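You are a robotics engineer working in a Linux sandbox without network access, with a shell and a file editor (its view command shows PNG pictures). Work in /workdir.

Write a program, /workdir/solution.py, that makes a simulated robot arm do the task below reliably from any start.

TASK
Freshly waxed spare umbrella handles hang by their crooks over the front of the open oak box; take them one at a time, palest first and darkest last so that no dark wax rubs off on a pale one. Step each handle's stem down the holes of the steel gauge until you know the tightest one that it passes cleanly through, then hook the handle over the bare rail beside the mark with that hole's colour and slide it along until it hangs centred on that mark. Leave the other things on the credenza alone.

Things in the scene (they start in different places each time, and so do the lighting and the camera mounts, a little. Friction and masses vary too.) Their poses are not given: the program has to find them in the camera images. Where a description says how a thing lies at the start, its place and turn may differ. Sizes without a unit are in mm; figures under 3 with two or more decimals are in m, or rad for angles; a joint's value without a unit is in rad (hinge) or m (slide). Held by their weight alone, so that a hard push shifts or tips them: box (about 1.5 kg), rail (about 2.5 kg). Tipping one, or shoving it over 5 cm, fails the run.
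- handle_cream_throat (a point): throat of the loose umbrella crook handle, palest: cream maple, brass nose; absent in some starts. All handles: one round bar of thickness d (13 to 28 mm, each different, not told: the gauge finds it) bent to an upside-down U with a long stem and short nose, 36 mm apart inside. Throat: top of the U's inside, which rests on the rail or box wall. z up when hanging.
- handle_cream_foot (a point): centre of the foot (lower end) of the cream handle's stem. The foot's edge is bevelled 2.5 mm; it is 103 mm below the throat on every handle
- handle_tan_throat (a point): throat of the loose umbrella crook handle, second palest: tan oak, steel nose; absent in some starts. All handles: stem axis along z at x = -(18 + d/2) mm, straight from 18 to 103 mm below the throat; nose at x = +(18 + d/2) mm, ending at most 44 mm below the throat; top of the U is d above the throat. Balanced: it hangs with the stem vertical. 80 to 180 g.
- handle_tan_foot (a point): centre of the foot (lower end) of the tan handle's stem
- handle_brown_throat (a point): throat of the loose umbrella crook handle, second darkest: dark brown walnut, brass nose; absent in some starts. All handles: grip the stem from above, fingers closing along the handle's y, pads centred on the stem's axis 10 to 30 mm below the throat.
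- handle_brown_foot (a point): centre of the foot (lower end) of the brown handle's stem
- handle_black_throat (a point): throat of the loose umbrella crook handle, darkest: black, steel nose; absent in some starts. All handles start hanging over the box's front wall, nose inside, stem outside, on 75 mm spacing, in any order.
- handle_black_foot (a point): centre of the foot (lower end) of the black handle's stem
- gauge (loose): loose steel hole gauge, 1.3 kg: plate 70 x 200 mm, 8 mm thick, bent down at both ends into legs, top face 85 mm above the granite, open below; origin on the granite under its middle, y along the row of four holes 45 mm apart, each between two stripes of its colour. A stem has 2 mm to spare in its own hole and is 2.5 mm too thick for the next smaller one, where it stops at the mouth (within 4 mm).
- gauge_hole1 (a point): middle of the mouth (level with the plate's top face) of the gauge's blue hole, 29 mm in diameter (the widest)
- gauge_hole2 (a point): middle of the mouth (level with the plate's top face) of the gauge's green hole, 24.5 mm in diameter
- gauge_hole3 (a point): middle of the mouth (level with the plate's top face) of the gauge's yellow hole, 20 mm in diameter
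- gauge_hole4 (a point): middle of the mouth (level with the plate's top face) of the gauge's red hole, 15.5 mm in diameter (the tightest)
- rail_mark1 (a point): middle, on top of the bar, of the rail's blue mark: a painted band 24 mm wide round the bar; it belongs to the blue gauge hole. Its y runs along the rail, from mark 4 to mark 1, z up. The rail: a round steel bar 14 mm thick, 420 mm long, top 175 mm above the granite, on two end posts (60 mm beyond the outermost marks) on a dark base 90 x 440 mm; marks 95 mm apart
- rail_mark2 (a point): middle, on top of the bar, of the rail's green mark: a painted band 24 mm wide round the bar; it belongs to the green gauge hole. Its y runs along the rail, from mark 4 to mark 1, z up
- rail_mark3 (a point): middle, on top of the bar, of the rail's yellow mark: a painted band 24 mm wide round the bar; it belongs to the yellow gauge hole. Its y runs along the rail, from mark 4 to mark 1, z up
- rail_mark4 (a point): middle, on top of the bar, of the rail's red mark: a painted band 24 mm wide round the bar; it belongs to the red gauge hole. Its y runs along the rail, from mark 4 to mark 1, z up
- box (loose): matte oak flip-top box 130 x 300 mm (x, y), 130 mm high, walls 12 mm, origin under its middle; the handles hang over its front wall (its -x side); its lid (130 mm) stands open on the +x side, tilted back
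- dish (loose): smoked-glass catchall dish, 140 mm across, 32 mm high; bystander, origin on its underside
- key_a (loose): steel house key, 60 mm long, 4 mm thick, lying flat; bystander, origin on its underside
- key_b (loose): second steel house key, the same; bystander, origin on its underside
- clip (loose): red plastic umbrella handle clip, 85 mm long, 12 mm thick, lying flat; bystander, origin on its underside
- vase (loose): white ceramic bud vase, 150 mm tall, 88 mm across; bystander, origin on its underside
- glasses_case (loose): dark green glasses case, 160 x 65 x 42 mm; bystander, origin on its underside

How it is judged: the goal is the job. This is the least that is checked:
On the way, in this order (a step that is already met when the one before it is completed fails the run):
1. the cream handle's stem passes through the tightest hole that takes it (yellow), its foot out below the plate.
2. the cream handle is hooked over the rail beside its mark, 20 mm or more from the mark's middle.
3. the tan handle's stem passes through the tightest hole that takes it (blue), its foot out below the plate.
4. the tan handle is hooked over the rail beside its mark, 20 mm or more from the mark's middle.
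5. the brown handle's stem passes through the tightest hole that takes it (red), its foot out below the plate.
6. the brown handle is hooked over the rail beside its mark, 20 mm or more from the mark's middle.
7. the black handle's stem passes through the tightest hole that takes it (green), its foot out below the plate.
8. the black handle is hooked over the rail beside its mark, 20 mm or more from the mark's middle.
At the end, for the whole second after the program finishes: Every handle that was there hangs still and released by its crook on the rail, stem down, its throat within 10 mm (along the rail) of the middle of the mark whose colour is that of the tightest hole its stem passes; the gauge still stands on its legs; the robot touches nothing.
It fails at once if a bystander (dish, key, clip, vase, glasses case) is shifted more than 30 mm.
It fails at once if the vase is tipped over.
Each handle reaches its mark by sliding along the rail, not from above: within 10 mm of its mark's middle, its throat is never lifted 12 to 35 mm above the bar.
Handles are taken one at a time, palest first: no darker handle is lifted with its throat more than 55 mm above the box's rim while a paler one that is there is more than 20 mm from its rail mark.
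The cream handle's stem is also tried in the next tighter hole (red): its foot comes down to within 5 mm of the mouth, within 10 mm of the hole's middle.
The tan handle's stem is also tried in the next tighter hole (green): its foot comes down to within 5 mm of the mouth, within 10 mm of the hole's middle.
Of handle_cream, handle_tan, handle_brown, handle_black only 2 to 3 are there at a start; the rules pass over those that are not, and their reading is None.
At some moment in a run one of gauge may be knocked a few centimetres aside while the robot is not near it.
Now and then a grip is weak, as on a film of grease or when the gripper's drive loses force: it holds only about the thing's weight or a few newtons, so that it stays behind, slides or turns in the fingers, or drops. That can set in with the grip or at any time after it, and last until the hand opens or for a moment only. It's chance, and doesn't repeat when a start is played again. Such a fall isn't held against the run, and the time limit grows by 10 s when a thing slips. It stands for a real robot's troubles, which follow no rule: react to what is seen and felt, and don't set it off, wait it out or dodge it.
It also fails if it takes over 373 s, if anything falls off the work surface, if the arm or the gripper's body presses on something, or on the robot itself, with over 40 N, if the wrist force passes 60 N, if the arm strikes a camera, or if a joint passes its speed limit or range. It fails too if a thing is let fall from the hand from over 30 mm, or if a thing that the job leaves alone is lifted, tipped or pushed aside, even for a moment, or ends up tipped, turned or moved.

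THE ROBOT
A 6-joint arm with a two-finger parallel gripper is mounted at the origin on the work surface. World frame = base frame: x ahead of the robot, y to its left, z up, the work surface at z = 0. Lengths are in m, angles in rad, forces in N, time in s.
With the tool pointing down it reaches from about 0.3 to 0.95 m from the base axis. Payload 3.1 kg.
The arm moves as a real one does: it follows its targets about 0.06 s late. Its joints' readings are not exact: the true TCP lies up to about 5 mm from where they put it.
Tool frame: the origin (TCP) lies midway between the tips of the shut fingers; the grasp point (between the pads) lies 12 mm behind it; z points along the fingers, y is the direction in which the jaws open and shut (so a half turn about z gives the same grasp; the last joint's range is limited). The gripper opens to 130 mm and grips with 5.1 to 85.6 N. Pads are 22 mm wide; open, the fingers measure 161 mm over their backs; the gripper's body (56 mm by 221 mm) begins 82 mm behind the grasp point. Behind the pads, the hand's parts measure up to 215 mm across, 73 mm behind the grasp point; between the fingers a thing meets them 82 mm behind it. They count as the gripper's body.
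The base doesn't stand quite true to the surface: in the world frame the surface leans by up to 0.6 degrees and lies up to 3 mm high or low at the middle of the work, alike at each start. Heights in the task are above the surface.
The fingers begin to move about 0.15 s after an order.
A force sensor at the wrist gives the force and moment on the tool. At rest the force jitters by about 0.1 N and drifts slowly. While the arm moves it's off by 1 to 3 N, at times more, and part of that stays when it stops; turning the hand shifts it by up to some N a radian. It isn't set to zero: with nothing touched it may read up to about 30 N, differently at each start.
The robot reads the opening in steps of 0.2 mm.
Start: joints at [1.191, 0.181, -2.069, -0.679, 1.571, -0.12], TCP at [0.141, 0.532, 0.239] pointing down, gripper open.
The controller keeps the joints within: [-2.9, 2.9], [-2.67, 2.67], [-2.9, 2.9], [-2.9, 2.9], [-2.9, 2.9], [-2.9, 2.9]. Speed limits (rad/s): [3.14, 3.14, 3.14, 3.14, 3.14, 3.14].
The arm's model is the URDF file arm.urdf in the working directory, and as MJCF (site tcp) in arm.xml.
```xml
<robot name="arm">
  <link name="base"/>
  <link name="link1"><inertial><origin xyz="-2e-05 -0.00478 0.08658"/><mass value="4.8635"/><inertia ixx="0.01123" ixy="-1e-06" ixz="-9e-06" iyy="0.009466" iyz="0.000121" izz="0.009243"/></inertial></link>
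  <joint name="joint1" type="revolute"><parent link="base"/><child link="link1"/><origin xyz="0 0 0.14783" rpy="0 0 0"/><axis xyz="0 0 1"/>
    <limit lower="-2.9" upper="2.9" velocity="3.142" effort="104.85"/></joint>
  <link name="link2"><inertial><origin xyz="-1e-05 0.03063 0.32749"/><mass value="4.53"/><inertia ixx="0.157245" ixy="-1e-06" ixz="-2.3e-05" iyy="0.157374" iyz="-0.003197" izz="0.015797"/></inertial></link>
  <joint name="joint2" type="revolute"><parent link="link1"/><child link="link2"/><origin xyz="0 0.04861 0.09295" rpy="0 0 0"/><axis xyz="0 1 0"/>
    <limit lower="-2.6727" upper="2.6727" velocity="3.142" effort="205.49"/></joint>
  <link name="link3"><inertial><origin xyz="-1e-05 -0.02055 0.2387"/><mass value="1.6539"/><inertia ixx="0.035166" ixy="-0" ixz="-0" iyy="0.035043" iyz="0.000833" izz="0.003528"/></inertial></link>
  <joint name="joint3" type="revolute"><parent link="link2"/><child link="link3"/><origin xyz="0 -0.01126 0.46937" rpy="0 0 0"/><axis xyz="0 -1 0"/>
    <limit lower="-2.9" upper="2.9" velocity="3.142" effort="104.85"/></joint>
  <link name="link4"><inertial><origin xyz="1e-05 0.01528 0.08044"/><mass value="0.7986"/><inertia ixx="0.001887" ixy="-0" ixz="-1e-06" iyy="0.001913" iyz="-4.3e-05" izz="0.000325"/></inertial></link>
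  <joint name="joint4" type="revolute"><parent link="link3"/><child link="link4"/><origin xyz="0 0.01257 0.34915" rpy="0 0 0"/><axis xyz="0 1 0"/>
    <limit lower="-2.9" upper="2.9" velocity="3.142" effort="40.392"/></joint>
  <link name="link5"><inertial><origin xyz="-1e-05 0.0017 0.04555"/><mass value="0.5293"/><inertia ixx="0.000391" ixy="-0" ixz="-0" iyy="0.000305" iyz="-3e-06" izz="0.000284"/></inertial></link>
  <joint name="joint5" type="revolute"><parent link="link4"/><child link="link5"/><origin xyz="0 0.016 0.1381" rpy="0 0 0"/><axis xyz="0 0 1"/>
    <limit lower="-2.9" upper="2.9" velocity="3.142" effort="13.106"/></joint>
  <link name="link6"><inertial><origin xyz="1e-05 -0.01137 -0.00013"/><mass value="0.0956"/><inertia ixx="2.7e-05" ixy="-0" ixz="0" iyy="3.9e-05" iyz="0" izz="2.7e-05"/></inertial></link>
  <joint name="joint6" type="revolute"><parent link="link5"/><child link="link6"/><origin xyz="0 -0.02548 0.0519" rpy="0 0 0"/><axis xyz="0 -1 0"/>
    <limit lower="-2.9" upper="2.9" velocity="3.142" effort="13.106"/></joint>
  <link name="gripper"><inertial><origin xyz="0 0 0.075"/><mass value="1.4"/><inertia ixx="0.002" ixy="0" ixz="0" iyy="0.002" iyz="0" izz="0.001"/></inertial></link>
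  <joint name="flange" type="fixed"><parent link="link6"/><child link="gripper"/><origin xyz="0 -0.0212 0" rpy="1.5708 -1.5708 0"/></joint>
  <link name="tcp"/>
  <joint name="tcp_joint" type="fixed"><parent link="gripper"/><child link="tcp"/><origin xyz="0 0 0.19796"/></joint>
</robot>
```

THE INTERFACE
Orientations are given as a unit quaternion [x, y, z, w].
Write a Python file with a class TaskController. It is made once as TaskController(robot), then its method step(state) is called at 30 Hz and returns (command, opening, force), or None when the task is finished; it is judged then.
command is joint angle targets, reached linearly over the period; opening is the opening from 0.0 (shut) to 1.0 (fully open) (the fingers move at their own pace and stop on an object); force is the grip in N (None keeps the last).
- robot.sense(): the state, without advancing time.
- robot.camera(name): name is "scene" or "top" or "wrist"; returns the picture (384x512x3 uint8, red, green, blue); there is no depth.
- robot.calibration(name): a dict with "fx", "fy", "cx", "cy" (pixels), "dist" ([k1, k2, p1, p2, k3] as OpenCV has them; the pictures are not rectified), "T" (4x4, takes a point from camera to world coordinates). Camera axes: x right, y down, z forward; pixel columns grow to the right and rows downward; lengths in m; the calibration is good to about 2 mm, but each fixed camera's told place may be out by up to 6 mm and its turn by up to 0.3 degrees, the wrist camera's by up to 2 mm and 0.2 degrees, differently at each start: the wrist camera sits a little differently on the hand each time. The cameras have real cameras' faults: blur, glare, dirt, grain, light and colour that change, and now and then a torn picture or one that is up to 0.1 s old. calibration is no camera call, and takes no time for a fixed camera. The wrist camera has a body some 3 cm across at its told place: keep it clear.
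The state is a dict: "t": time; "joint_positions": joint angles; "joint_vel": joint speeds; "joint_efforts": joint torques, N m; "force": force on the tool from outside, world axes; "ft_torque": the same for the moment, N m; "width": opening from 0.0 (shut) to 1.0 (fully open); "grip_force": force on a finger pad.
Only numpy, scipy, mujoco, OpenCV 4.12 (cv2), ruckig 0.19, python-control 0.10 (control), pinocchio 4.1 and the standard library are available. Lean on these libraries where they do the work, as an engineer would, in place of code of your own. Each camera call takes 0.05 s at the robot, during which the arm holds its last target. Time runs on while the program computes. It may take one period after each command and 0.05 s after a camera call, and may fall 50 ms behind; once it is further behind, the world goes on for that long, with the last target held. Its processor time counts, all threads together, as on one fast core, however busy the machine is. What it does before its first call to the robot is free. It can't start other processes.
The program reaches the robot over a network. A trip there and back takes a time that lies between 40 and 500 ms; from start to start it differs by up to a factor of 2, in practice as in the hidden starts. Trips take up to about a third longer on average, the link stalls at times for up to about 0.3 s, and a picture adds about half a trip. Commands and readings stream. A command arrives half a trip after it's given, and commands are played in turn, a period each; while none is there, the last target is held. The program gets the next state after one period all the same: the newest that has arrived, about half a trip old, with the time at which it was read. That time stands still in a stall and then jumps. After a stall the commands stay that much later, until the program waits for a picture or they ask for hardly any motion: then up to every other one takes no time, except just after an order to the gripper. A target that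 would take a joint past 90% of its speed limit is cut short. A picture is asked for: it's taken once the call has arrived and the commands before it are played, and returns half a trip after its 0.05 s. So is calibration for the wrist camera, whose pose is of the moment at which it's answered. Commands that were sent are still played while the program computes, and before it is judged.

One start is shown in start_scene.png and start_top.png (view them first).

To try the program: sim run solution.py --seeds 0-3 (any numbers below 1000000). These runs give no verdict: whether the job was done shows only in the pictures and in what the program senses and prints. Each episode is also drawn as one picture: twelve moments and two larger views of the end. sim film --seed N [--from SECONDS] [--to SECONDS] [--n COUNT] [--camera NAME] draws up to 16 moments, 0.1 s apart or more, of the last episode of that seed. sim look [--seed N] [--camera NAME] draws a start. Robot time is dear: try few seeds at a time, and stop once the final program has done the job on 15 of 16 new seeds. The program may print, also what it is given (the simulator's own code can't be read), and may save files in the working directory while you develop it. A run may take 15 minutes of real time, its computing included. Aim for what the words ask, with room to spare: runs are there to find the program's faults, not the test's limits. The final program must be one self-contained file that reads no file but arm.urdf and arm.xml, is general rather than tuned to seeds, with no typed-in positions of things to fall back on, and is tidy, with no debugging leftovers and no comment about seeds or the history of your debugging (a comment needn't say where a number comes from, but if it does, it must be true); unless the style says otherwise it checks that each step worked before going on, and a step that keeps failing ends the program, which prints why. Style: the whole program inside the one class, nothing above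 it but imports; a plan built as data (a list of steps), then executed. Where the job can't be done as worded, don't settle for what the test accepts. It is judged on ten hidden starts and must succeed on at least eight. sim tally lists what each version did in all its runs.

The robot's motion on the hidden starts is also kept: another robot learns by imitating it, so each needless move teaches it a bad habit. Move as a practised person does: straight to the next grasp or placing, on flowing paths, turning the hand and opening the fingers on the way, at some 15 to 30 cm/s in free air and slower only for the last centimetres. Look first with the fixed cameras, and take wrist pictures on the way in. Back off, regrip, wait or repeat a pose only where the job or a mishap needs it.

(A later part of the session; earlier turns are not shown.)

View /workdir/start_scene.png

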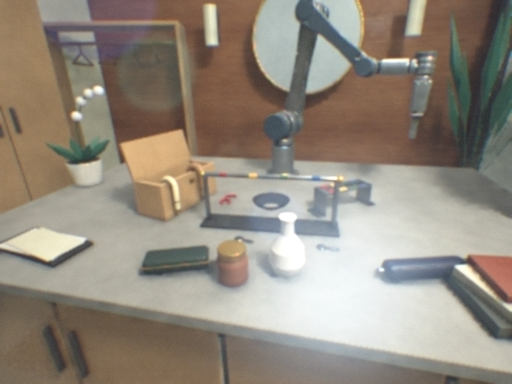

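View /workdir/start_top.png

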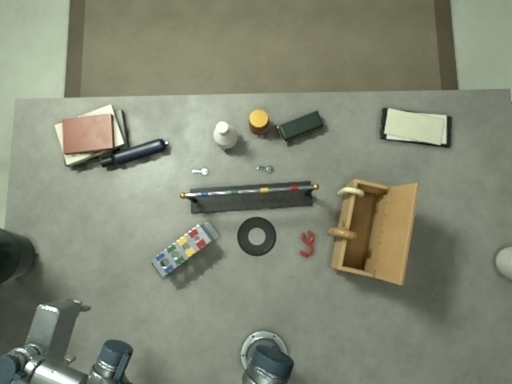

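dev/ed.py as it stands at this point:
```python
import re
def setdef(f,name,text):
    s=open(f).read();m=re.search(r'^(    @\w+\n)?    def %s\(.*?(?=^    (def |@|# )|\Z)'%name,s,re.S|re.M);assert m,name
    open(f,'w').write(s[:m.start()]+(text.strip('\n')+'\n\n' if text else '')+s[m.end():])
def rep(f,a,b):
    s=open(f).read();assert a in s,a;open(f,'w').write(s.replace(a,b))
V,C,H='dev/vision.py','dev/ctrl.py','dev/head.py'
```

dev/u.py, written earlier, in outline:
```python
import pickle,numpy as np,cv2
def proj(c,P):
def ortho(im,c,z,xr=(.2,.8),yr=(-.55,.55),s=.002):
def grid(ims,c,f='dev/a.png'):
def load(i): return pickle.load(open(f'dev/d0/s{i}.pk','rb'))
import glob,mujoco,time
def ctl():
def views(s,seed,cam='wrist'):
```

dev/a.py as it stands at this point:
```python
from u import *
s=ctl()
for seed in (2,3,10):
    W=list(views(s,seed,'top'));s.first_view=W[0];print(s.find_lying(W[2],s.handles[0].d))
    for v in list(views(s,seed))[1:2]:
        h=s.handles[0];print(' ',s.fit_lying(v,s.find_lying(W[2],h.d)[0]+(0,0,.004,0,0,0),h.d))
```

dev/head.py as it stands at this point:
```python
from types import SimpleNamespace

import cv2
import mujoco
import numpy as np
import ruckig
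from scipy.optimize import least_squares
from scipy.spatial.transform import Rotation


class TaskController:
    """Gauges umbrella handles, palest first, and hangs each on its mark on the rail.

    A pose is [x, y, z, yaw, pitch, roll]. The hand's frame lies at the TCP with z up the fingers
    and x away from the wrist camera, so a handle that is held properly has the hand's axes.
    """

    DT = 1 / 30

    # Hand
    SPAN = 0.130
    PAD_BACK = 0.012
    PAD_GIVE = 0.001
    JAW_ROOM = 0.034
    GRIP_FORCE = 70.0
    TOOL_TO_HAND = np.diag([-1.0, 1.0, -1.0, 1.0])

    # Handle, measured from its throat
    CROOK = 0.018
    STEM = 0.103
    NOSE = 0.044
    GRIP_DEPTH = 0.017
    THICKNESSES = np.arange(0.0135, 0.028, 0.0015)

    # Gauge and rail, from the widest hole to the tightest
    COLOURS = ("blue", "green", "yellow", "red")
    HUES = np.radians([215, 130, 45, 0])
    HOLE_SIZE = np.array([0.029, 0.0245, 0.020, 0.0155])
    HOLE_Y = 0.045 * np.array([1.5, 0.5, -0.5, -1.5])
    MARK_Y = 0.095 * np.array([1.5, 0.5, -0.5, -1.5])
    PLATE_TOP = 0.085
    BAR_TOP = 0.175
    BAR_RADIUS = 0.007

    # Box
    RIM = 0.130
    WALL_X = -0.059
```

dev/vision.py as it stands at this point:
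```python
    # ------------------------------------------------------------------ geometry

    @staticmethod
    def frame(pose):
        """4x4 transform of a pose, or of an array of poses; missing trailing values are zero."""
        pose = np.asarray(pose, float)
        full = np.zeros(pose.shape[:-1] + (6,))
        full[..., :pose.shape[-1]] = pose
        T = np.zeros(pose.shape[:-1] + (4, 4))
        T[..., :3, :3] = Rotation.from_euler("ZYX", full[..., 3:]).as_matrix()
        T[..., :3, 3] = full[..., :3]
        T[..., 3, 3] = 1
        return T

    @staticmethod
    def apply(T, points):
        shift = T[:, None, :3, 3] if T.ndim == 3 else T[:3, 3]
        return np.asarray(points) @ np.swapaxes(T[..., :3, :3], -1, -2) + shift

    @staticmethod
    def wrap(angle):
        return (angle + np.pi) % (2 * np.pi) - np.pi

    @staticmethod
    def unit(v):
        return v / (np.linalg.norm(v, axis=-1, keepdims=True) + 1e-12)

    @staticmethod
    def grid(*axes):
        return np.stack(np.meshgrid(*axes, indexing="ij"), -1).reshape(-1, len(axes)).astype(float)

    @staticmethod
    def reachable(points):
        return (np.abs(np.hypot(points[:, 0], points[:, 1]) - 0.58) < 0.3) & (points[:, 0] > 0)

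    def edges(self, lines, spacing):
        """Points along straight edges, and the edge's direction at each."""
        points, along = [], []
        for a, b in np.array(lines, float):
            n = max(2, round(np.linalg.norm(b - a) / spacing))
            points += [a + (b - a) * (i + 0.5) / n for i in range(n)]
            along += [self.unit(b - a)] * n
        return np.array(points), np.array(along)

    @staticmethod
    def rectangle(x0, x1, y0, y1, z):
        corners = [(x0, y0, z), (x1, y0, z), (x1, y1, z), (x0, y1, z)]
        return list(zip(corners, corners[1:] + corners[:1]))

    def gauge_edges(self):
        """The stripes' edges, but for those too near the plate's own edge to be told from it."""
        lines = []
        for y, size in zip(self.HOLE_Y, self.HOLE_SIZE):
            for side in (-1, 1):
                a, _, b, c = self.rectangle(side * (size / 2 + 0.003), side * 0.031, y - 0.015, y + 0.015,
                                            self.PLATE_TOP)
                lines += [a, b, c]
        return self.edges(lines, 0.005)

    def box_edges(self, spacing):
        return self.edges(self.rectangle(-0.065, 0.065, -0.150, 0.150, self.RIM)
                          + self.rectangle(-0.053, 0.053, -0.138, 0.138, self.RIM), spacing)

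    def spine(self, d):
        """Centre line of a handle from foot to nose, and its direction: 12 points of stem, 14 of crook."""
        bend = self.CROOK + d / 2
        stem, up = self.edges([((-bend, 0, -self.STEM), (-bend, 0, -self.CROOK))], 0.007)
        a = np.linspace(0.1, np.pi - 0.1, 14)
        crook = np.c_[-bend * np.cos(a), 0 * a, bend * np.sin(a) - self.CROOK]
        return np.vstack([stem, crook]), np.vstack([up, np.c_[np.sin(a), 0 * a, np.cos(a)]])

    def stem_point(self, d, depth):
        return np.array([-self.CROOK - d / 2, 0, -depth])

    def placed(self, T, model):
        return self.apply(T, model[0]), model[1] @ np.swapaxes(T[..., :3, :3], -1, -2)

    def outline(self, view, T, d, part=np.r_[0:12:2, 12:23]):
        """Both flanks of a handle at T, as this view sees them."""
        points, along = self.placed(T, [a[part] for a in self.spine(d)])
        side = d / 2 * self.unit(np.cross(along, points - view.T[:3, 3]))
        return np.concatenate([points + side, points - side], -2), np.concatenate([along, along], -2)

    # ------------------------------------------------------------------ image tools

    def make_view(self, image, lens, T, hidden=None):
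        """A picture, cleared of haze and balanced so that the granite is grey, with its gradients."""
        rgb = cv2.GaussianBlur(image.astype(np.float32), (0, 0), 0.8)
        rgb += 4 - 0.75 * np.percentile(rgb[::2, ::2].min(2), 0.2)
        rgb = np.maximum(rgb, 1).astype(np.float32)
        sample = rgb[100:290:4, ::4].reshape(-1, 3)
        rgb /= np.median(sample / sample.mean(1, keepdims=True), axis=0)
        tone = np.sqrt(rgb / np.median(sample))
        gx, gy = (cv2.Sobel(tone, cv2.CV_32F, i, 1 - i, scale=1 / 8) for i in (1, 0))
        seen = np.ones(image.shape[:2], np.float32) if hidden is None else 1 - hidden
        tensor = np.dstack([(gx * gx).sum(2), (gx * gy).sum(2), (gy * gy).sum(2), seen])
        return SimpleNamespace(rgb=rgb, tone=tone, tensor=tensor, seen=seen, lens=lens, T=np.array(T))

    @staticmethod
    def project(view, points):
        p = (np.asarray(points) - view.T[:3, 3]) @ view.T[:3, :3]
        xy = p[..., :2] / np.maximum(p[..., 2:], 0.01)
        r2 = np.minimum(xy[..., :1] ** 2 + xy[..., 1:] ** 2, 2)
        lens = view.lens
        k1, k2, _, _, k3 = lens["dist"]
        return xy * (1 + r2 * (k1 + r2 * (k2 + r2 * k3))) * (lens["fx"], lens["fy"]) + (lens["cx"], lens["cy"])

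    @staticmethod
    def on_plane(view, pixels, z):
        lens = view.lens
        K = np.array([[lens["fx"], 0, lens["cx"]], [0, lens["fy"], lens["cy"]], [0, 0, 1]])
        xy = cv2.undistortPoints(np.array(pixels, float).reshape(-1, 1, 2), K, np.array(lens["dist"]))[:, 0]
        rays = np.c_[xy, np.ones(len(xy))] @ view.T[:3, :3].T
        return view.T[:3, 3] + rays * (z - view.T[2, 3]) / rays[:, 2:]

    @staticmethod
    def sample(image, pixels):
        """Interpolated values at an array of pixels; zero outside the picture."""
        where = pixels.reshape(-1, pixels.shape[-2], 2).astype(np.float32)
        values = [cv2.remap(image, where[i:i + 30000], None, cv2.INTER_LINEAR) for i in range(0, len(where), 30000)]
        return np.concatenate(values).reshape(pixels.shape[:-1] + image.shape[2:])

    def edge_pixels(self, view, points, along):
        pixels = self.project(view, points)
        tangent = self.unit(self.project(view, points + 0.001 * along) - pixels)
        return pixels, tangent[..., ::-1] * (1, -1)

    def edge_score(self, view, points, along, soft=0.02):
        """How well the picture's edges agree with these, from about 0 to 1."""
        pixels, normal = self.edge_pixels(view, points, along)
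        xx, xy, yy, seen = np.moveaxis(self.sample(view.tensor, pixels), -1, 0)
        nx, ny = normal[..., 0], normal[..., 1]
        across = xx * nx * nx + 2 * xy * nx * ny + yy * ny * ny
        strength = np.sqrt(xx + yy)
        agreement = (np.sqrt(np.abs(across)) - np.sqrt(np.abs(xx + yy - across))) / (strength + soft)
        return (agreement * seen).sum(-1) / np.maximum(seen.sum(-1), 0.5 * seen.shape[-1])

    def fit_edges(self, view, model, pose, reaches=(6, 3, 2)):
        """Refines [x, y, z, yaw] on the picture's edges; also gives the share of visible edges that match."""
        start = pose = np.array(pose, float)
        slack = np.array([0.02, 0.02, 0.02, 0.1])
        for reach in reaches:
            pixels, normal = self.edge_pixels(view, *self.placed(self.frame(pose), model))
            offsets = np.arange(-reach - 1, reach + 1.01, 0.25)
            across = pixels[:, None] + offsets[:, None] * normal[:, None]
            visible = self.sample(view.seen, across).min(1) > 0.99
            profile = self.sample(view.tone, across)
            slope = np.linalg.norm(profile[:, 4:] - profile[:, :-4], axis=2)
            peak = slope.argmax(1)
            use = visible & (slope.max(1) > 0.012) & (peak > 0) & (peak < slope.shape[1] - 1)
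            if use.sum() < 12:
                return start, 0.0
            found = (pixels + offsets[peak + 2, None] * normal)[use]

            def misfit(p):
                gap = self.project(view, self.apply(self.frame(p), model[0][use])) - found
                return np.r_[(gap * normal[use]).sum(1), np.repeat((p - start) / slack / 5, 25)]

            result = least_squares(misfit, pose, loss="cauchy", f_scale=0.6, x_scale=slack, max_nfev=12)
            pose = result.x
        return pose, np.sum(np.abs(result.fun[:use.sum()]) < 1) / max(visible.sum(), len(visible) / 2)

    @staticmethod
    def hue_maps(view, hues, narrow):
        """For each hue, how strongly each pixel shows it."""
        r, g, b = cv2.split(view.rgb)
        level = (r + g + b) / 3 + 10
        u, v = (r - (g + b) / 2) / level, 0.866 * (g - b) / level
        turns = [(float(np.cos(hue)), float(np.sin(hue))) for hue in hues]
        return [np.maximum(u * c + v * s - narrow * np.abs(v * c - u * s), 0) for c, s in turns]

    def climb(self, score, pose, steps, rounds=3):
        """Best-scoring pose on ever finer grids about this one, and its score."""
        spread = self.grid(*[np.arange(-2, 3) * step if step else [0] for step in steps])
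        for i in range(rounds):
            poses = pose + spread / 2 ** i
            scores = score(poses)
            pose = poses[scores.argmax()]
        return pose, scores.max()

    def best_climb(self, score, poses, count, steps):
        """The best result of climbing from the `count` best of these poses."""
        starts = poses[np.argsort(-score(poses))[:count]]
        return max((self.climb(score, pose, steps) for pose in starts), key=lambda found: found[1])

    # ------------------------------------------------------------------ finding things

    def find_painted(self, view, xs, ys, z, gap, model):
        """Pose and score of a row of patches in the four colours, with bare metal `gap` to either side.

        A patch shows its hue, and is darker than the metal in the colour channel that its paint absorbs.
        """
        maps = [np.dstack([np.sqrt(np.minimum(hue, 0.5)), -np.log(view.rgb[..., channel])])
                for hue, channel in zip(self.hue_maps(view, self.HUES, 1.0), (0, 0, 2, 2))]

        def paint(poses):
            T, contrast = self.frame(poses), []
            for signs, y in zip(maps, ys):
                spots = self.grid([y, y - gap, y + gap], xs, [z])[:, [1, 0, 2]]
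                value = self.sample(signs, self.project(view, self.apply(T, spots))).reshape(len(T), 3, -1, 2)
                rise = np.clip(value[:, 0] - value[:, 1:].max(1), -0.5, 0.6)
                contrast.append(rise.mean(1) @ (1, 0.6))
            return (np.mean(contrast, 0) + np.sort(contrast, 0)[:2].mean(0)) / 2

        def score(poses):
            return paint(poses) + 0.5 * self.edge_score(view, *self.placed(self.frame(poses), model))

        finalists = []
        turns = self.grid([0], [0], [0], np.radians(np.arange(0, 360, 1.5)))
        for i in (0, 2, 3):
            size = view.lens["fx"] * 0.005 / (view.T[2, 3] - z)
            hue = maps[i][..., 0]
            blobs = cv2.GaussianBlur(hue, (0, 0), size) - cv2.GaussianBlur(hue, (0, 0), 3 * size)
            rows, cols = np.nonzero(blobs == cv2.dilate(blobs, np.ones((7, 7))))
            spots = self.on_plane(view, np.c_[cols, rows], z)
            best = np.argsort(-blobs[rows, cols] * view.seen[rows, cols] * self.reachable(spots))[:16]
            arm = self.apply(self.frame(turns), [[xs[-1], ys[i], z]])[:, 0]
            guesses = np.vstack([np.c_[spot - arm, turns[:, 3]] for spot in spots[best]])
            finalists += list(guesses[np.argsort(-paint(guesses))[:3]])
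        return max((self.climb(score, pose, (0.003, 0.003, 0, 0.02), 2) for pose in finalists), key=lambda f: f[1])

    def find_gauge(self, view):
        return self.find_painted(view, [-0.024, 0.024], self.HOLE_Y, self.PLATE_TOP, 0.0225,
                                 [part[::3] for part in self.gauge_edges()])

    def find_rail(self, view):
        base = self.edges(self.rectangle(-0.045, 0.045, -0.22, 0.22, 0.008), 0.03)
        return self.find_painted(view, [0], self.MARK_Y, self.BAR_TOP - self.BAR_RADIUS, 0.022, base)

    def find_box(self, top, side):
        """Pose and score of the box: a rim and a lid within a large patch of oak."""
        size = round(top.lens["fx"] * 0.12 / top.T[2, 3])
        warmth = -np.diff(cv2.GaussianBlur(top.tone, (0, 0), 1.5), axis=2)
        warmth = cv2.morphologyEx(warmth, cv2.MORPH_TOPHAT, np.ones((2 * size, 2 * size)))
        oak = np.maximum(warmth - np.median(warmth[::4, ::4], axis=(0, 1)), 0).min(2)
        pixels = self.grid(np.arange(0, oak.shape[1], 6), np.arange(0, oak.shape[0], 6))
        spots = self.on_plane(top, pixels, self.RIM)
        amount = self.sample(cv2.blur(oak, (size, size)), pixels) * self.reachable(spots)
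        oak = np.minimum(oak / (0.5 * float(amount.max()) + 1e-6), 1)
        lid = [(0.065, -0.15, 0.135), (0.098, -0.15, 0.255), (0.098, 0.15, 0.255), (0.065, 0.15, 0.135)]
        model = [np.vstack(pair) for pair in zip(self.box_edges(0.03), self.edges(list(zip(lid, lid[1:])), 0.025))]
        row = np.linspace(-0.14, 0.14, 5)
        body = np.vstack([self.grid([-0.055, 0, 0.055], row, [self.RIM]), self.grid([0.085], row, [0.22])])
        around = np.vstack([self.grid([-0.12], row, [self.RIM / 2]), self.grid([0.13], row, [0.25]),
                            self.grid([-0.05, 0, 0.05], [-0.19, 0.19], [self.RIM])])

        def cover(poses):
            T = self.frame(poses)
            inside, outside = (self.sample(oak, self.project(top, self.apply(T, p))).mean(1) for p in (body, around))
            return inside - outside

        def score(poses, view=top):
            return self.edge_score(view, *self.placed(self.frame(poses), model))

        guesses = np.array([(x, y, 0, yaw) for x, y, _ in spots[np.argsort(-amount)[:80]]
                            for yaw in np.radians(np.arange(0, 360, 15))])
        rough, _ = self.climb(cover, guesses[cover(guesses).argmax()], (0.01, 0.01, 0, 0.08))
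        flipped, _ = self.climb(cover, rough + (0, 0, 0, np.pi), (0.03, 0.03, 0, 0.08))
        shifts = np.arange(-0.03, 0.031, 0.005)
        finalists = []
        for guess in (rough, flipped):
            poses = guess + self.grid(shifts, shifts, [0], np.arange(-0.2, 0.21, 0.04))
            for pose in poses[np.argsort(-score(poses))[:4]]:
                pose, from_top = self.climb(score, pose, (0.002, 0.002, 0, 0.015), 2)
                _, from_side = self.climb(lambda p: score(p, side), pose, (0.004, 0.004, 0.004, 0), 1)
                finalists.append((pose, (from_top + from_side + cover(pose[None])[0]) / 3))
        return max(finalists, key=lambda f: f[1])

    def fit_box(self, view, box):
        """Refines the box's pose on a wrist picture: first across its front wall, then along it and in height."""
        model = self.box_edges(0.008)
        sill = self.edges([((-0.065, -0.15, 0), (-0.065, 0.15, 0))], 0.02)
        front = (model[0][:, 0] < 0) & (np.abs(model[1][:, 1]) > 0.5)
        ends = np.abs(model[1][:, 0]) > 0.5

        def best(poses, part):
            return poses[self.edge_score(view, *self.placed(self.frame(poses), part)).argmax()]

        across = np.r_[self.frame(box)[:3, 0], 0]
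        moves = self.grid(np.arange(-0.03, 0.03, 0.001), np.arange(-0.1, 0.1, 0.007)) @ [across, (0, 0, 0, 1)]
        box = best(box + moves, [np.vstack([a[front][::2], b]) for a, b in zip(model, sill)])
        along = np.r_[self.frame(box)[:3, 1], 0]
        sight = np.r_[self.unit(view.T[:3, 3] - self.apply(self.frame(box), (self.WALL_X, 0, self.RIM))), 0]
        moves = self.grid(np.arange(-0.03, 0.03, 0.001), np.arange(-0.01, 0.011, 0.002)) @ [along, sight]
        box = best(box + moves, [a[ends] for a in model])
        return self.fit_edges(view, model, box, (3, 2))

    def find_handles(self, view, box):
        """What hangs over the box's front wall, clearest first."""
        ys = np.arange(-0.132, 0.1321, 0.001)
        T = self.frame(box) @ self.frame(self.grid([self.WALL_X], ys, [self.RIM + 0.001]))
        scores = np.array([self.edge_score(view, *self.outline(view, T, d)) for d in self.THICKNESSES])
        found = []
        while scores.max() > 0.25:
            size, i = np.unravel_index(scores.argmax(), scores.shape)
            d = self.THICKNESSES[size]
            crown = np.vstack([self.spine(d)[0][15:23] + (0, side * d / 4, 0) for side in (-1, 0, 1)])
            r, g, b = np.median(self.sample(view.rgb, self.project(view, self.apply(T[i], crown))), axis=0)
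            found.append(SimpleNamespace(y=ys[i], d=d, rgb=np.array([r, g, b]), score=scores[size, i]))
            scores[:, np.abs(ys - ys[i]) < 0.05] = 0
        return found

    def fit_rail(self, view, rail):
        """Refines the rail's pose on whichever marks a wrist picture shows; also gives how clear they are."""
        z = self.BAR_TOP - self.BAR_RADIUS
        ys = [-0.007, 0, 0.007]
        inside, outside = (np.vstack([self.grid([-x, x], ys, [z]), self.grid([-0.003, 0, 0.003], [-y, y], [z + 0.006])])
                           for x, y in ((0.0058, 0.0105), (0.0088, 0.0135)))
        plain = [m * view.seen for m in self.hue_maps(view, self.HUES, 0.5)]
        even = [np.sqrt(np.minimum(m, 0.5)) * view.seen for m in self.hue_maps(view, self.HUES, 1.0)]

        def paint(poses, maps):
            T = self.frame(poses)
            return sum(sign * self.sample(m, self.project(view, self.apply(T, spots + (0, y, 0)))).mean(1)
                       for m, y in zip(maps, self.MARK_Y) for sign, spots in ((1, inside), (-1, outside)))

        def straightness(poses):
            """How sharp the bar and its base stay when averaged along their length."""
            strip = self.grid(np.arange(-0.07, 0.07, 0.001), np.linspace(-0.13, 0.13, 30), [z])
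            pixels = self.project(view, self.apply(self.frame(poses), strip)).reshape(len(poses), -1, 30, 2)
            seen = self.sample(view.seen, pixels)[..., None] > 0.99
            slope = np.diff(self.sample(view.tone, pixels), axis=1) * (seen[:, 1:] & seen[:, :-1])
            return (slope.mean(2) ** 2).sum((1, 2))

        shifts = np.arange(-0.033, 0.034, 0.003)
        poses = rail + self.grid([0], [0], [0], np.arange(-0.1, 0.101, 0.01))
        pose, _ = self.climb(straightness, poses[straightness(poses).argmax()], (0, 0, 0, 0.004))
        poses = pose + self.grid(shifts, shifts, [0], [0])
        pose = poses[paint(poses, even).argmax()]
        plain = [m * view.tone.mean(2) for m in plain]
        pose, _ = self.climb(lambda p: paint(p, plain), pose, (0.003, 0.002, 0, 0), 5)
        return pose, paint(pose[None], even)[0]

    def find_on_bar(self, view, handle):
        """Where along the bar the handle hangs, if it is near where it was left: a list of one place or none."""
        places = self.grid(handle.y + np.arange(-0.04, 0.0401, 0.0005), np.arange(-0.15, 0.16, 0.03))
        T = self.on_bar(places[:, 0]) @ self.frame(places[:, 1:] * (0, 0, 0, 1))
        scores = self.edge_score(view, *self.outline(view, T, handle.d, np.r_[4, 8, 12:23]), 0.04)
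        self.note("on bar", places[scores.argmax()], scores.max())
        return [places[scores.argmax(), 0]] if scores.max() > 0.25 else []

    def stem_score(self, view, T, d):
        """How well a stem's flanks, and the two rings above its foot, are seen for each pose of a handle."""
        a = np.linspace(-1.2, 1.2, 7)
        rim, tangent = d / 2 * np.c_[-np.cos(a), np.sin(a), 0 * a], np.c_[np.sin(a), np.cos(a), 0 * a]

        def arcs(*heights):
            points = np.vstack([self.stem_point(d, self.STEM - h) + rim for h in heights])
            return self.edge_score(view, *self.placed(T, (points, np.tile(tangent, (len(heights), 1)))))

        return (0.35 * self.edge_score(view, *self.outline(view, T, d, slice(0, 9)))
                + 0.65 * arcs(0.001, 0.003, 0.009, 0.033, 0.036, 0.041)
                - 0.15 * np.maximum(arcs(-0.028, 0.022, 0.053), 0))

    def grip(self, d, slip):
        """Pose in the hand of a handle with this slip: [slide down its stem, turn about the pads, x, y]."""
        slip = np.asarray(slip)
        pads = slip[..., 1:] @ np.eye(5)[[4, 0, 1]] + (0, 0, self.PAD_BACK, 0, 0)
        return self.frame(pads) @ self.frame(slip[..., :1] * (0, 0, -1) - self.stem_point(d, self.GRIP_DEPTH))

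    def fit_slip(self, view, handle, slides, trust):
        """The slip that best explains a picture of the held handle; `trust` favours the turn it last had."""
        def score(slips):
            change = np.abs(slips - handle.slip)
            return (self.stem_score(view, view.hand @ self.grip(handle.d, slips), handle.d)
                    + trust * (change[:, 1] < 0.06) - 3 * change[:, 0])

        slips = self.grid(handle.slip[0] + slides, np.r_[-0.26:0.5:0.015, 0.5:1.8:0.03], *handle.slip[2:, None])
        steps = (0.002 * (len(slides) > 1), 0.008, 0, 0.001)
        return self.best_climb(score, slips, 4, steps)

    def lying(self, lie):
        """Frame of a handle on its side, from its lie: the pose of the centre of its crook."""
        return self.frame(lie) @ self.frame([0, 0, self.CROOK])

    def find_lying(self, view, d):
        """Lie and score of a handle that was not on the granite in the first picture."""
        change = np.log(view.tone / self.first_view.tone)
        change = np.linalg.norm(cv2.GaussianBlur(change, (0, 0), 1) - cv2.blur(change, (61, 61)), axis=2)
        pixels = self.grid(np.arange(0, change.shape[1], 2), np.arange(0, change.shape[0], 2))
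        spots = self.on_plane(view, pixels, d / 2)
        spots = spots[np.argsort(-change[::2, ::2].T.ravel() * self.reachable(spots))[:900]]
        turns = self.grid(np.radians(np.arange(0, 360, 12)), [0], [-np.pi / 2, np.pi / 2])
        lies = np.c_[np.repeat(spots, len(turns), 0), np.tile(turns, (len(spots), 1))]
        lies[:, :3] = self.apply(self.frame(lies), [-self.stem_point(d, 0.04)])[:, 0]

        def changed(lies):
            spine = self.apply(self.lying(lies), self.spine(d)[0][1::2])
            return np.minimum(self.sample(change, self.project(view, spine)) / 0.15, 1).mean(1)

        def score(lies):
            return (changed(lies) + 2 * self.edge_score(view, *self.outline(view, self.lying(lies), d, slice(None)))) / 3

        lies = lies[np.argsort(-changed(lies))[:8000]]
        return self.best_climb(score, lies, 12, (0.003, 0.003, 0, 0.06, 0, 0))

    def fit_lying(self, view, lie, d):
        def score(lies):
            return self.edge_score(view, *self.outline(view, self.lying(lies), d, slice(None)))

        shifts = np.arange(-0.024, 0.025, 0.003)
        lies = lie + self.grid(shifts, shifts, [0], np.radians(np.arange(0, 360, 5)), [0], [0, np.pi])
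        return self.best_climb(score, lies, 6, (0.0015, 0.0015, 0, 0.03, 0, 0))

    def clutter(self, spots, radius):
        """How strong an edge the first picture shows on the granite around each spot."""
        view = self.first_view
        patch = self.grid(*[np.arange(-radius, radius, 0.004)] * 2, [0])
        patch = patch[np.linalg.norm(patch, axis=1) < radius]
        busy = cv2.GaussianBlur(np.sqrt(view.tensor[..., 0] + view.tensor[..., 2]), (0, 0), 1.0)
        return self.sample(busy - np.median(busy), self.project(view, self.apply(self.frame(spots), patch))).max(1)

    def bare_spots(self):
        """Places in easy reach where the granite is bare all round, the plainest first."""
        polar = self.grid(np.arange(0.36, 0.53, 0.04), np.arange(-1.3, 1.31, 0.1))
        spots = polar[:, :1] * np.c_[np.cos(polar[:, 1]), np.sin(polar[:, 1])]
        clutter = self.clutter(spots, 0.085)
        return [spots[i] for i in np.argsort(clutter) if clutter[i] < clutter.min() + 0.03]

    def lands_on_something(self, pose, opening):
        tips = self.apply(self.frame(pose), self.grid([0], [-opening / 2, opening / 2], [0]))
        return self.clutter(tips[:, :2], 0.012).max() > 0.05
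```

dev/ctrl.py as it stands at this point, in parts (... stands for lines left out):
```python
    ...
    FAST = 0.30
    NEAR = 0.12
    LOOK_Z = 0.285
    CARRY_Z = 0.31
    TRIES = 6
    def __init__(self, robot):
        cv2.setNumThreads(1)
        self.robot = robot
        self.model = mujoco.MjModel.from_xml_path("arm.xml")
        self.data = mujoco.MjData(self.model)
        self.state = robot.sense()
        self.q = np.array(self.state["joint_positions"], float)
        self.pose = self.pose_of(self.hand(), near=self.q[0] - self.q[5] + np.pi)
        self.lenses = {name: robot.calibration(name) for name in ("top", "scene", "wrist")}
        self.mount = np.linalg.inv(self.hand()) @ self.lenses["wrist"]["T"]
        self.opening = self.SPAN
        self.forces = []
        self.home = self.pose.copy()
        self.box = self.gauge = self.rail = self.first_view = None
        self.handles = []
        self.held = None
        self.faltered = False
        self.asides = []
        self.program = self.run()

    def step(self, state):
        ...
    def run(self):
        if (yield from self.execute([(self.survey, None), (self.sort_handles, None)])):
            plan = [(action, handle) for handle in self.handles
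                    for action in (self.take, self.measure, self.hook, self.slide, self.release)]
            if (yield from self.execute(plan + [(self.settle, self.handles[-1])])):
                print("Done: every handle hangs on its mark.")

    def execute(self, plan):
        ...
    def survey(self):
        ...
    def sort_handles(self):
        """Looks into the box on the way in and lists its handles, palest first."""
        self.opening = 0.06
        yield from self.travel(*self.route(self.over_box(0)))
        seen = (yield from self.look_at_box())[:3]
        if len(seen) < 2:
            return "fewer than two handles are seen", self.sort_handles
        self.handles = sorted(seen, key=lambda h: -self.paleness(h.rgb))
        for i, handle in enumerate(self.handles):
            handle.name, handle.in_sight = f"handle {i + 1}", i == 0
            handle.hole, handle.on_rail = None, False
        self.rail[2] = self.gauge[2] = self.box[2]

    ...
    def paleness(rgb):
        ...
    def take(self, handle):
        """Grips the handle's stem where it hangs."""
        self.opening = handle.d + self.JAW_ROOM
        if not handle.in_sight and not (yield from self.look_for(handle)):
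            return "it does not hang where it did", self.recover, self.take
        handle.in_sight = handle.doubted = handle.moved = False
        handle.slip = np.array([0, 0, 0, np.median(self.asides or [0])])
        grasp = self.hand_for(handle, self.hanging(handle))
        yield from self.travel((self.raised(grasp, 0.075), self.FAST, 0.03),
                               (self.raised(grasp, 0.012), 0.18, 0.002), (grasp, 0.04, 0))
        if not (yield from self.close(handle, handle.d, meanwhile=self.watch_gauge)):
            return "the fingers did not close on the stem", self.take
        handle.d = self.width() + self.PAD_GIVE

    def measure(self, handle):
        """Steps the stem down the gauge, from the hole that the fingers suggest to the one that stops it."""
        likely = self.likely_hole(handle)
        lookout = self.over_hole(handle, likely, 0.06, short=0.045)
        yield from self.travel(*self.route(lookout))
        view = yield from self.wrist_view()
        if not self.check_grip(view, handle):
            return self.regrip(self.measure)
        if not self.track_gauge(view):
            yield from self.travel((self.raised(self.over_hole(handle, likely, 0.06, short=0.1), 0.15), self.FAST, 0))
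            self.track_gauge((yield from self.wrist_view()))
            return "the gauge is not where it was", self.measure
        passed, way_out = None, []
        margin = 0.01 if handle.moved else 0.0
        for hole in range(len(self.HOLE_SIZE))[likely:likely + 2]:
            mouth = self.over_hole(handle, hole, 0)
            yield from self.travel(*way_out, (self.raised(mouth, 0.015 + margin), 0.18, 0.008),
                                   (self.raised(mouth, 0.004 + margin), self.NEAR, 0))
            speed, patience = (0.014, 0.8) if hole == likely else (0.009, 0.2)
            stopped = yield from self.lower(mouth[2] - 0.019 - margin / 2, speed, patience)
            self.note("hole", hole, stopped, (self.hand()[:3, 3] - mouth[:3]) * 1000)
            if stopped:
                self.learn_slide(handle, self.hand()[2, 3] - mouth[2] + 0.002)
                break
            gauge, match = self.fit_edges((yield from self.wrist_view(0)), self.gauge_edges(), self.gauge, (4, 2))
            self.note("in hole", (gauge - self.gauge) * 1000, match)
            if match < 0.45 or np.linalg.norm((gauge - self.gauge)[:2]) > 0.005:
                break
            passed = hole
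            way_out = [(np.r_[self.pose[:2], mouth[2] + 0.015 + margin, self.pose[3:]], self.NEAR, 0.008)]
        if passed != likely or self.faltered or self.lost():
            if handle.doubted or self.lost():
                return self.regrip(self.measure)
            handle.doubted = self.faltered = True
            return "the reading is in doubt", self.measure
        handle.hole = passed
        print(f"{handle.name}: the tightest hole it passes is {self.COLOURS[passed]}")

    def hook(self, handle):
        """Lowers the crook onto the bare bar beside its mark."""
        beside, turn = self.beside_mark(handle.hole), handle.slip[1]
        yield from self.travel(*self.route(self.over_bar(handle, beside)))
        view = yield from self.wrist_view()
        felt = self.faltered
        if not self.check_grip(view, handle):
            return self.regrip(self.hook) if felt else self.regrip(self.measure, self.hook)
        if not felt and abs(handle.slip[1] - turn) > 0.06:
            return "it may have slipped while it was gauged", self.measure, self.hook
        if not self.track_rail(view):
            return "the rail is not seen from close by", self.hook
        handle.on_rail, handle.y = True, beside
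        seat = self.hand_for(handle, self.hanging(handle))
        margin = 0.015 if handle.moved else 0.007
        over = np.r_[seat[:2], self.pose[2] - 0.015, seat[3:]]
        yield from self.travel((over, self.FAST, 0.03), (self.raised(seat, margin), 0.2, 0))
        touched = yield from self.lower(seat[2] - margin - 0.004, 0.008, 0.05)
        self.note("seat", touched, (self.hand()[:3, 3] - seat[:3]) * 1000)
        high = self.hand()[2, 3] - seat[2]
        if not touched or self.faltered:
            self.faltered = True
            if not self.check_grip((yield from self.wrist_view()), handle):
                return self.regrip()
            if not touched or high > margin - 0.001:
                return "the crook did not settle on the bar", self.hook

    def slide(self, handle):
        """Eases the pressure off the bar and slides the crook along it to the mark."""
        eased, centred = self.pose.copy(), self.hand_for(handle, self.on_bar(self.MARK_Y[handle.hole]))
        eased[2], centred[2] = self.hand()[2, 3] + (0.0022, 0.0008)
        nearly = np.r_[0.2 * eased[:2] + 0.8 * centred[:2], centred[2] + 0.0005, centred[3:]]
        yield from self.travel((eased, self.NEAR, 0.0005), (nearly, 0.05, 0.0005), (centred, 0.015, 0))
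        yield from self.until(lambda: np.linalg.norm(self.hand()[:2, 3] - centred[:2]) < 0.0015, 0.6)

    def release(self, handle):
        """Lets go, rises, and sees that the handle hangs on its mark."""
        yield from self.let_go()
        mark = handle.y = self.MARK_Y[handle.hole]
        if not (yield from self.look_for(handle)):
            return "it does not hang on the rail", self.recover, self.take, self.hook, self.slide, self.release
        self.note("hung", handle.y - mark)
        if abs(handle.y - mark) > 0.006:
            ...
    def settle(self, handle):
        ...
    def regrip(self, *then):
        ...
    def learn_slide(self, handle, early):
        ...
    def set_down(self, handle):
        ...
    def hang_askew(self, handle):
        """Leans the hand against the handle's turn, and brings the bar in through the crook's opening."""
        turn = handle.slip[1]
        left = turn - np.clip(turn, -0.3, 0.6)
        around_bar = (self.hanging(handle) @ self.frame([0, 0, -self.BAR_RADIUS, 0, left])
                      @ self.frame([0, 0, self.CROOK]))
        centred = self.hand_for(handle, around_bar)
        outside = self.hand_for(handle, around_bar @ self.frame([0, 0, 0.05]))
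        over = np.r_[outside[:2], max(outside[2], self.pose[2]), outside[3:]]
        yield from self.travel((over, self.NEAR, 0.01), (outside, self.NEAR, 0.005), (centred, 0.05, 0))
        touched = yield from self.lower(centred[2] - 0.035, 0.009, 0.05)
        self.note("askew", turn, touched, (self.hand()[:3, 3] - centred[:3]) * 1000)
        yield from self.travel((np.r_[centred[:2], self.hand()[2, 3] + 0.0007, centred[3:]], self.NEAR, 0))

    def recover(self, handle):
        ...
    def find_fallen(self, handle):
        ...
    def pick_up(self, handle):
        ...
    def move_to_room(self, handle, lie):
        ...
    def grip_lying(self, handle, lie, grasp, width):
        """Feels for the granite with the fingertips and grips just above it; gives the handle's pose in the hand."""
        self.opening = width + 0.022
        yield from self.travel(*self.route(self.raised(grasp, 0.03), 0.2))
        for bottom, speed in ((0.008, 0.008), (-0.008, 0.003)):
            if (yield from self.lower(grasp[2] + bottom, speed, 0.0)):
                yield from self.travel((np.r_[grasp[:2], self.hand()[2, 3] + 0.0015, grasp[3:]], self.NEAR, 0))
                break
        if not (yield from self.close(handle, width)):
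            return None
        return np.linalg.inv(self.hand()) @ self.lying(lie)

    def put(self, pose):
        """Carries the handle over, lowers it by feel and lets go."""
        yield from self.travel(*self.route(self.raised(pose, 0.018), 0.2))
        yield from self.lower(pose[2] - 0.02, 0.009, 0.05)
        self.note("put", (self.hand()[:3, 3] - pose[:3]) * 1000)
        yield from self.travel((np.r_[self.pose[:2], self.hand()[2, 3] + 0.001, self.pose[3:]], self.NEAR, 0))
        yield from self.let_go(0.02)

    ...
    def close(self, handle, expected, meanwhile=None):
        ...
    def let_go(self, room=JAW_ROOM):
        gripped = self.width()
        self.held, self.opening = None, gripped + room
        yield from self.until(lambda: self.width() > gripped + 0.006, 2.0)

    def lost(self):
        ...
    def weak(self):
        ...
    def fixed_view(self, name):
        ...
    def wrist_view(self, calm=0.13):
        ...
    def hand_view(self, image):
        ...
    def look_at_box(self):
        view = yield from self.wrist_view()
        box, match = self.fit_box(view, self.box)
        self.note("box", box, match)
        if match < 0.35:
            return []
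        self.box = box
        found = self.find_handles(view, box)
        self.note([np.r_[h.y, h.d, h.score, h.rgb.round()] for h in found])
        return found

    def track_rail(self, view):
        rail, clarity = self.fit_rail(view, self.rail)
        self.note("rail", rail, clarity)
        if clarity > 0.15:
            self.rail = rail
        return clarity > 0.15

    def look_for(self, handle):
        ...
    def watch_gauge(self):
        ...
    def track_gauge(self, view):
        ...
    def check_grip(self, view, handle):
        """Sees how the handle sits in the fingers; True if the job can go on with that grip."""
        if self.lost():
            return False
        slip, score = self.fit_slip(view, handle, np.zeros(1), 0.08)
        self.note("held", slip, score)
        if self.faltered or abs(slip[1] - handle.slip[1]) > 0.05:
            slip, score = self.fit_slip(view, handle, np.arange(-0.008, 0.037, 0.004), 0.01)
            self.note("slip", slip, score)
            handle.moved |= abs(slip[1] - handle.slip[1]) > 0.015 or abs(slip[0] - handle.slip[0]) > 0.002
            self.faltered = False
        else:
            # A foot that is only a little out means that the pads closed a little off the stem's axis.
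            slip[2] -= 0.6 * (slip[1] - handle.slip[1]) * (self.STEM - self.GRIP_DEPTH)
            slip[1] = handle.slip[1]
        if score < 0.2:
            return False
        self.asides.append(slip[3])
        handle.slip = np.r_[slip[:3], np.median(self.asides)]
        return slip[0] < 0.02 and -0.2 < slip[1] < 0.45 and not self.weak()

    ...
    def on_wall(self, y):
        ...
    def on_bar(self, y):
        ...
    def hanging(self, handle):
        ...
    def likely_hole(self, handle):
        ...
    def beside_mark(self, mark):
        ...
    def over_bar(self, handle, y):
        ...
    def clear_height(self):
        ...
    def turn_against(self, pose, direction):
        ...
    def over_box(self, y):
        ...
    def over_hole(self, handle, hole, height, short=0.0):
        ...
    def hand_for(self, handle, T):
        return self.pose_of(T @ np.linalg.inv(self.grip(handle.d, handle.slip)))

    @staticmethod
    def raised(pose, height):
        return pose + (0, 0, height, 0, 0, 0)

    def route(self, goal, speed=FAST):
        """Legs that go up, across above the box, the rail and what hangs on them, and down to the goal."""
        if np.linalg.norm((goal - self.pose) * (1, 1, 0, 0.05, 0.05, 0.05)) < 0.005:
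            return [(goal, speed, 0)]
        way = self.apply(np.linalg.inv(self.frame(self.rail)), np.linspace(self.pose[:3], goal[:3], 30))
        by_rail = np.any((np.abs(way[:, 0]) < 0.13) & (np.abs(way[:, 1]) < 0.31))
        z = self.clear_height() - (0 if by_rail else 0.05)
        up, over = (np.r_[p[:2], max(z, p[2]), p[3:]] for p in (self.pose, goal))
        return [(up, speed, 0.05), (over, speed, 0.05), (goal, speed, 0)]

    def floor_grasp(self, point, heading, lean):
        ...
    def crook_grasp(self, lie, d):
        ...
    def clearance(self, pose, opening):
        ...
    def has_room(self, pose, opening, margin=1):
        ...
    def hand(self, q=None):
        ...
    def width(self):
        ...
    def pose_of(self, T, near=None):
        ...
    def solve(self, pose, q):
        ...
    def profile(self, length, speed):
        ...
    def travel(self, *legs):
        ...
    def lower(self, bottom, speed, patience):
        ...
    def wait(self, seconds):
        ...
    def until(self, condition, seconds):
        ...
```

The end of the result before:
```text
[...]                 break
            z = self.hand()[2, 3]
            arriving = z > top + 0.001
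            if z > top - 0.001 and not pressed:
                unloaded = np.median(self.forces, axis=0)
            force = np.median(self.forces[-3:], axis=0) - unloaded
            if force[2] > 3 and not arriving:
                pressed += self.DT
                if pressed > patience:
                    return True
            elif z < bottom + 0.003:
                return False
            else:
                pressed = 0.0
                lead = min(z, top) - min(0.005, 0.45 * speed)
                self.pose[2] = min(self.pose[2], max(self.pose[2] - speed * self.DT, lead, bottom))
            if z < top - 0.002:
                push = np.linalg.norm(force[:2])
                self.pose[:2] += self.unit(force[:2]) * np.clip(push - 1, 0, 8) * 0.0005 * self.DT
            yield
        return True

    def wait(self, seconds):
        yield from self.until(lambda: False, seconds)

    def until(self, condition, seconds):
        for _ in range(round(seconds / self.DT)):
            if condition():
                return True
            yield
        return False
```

```bash
cd /workdir; cat > dev/e.py <<'E'
from ed import *
rep(H,"    NOSE = 0.044\n","")
setdef(C,'paleness','''
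    @staticmethod
    def paleness(handle):
        """Pale woods rank by brightness; dark ones by redness, since black can shine as much as brown."""
        red, green, _ = handle.shade
        return (1, green) if green > 0.56 else (0, red / green)
''')
rep(C,"key=lambda h: -self.paleness(h.rgb))","key=self.paleness, reverse=True)")
rep(C,"h.score, h.rgb.round()]","h.shade.round(2)]")
setdef(V,'find_handles','''
    def find_handles(self, view, box):
        """What hangs over the box's front wall, clearest first: place, thickness, and colour against the oak."""
        ys = np.arange(-0.125, 0.1251, 0.001)
        T = self.frame(box) @ self.frame(self.grid([self.WALL_X], ys, [self.RIM + 0.001]))
        scores = np.array([self.edge_score(view, *self.outline(view, T, d)) for d in self.THICKNESSES])
        found, bare = [], np.ones(len(ys), bool)

        def colour(points):
            return np.median(self.sample(view.rgb, self.project(view, points)), axis=0)

        while scores.max() > 0.27:
            size, i = np.unravel_index(scores.argmax(), scores.shape)
            self.note("handle score", scores.max())
            d = self.THICKNESSES[size]
            crown = np.vstack([self.spine(d)[0][15:23] + (0, side * d / 4, 0) for side in (-1, 0, 1)])
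            found.append((ys[i], d, colour(self.apply(T[i], crown))))
            scores[:, np.abs(ys - ys[i]) < 0.055] = 0
            bare &= np.abs(ys - ys[i]) > 0.02
        self.note("rest score", scores.max())
        return [SimpleNamespace(y=y, d=d, shade=rgb / colour(T[bare, :3, 3])) for y, d, rgb in found]
''')
setdef(C,'measure','''
    def measure(self, handle):
        """Steps the stem down the gauge, from the hole that the fingers suggest to the one that stops it."""
        likely = self.likely_hole(handle)
        lookout = self.over_hole(handle, likely, 0.06, short=0.045)
        if np.linalg.norm((lookout - self.pose)[:2]) < 0.08:
            yield from self.travel((self.at_height(self.pose, lookout[2]), self.FAST, 0.02), (lookout, self.FAST, 0))
        else:
            yield from self.travel(*self.route(lookout))
        view = yield from self.wrist_view()
        if not self.check_grip(view, handle):
            return self.regrip(self.measure)
        if not self.track_gauge(view):
            yield from self.travel((self.over_hole(handle, likely, 0.21, short=0.1), self.FAST, 0))
            self.track_gauge((yield from self.wrist_view()))
            return "the gauge is not where it was", self.measure
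        sure = yield from self.pass_through(handle, likely)
        if sure and likely + 1 < len(self.HOLE_SIZE):
            sure = yield from self.stop_at_mouth(handle, likely + 1)
        if not sure or self.faltered or self.lost():
            handle.doubts += 1
            if handle.doubts > 2 or self.lost():
                return self.regrip(self.measure)
            self.faltered = True
            return "the reading is in doubt", self.measure
        handle.hole = likely
        print(f"{handle.name}: the tightest hole it passes is {self.COLOURS[likely]}")

    def pass_through(self, handle, hole):
        """Tries a hole; True if the stem is felt and seen to go through it."""
        mouth, margin = self.over_hole(handle, hole, 0), self.SLIP_MARGIN * handle.moved
        yield from self.travel((self.raised(mouth, 0.015 + margin), 0.18, 0.008),
                               (self.raised(mouth, 0.004 + margin), self.NEAR, 0))
        stopped = yield from self.lower(mouth[2] - 0.014 - margin, 0.014, 0.8)
        self.note("hole", hole, stopped, (self.hand()[:3, 3] - mouth[:3]) * 1000)
        if stopped:
            self.learn_slide(handle, self.hand()[2, 3] - mouth[2] + 0.002)
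        if stopped or self.faltered:
            return False
        yield from self.travel((self.at_height(self.pose, mouth[2] - 0.026 - margin / 2), 0.04, 0))
        gauge, match = self.fit_edges((yield from self.wrist_view(0)), self.gauge_edges(), self.gauge, (4, 2))
        self.note("in hole", (gauge - self.gauge) * 1000, match)
        return match > 0.45 and np.linalg.norm((gauge - self.gauge)[:2]) < 0.005

    def stop_at_mouth(self, handle, hole):
        """Moves on to a tighter hole; True if the stem is felt to stop at its mouth."""
        mouth, margin = self.over_hole(handle, hole, 0), self.SLIP_MARGIN * handle.moved
        above = self.raised(mouth, 0.015 + margin)
        yield from self.travel((self.at_height(self.pose, above[2]), self.NEAR, 0.008), (above, 0.18, 0.008),
                               (self.raised(mouth, 0.004 + margin), self.NEAR, 0))
        stopped = yield from self.lower(mouth[2] - 0.014 - margin, 0.009, 0.2)
        early = self.hand()[2, 3] - mouth[2] + 0.003
        self.note("hole", hole, stopped, (self.hand()[:3, 3] - mouth[:3]) * 1000)
        if stopped:
            self.learn_slide(handle, early)
        return stopped and early > -0.01
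''')
rep(C,"handle.in_sight = handle.doubted = handle.moved = False","handle.in_sight, handle.moved, handle.doubts = False, False, 0")
rep(C,"    TRIES = 6","    SLIP_MARGIN = 0.01\n    TRIES = 7")
rep(C,"margin = 0.015 if handle.moved else 0.007","margin = 0.007 + self.SLIP_MARGIN * handle.moved")
rep(C,"over = np.r_[seat[:2], self.pose[2] - 0.015, seat[3:]]","over = self.at_height(seat, self.pose[2] - 0.015)")
rep(C,"np.r_[p[:2], max(z, p[2]), p[3:]]","self.at_height(p, max(z, p[2]))")
rep(C,"np.r_[outside[:2], max(outside[2], self.pose[2]), outside[3:]]","self.at_height(outside, max(outside[2], self.pose[2]))")
rep(C,"np.r_[centred[:2], self.hand()[2, 3] + 0.0007, centred[3:]]","self.at_height(centred, self.hand()[2, 3] + 0.001)")
rep(C,"np.r_[grasp[:2], self.hand()[2, 3] + 0.0015, grasp[3:]]","self.at_height(grasp, self.hand()[2, 3] + 0.0015)")
rep(C,"np.r_[self.pose[:2], self.hand()[2, 3] + 0.001, self.pose[3:]]","self.at_height(self.pose, self.hand()[2, 3] + 0.001)")
rep(C,"touched = yield from self.lower(centred[2]","yield from self.lower(centred[2]")
rep(C,'"askew", turn, touched,','"askew", turn,')
rep(C,"    def route(",'''    @staticmethod
    def at_height(pose, z):
        return np.r_[pose[:2], z, pose[3:]]

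    def route(''')
setdef(C,'slide','''
    def slide(self, handle):
        """Eases the pressure off the bar and slides the crook along it to the mark."""
        centred = self.hand_for(handle, self.on_bar(self.MARK_Y[handle.hole]))
        crook = self.apply(self.grip(handle.d, handle.slip), (0, 0, -self.CROOK))
        centred[2] += (self.apply(self.hand(), crook) - self.apply(self.frame(centred), crook))[2] + 0.0008
        eased = self.at_height(self.pose, self.hand()[2, 3] + 0.0022)
        yield from self.travel((eased, self.NEAR, 0.0005), (0.25 * eased + 0.75 * centred, 0.05, 0.0005),
                               (centred, 0.018, 0))
        yield from self.until(lambda: np.linalg.norm(self.hand()[:2, 3] - centred[:2]) < 0.0015, 0.6)
''')
rep(C,"clarity > 0.15","clarity > 0.25")
rep(C,'''            if (yield from self.execute(plan + [(self.settle, self.handles[-1])])):''','''            plan.append((self.settle, self.handles[-1]))
            if (yield from self.execute(plan)):''')
rep(C,'''        if (yield from self.execute([(self.survey, None), (self.sort_handles, None)])):''','''        """Looks the scene over, then builds the plan for the handles that are there and executes it."""
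        plan = [(self.survey, None), (self.sort_handles, None)]
        if (yield from self.execute(plan)):''')
rep(C,"self.faltered = False\n        self.asides = []","self.faltered = False  # the grip is suspect until it has been looked at\n        self.asides = []  # where the camera has seen the middle of the jaws, sideways")
rep(C,"self.held, self.opening = None, gripped + room","self.held, self.opening = None, max(gripped, self.held.d) + room")
E
python dev/e.py; cat > dev/a.py <<'E'
from u import *
s=ctl()
for seed in (2,3,10):
    W=list(views(s,seed,'top'));s.first_view=W[0];h=s.handles[0];l=s.find_lying(W[2],h.d)
    print(l,s.fit_lying(list(views(s,seed))[2],l[0]+(0,0,.004,0,0,0),h.d))
N={'handle score':[],'rest score':[]};s.note=lambda k,*a:N[k].append(a[0]) if k in N else 0;R=[]
for seed in range(20):
    for v in views(s,seed):
        if v.at=='box' and np.linalg.norm(v.hand[:2,3]-s.box[:2])<.1:
            R+=[(h.shade[1],h.shade[0]/h.shade[1],h.d) for h in s.find_handles(v,s.fit_box(v,s.box)[0])]
print(np.sort(N['handle score'])[:6],np.sort(N['rest score'])[-6:])
import matplotlib.pyplot as plt
R=np.array(R);plt.scatter(R[:,0],R[:,1],c=R[:,2]);plt.grid();plt.savefig('dev/a.png')
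E
python dev/a.py
```

View /workdir/dev/a.png

```text
(array([0.478 , 0.0503, 0.0066, 3.4855, 0.    , 1.5708]), np.float64(0.6905941957237864)) (array([0.4739, 0.0574, 0.0106, 3.7023, 0.    , 1.5708]), np.float64(0.6280386330718438))
(array([0.284 , 0.0537, 0.009 , 3.426 , 0.    , 1.5708]), np.float64(0.5958894061564457)) (array([0.2851, 0.0567, 0.013 , 5.9043, 0.    , 4.7124]), np.float64(0.7705713134407766))
(array([ 0.1149,  0.1901,  0.0135,  3.7399,  0.    , -1.5708]), np.float64(0.7453908168343824)) (array([ 0.1149,  0.1815,  0.0175,  3.8197,  0.    , -1.5708]), np.float64(0.6357466029491435))
[0.3738 0.452  0.4536 0.461  0.475  0.4842] [0.1418 0.1428 0.1697 0.1924 0.2032 0.2271]
```

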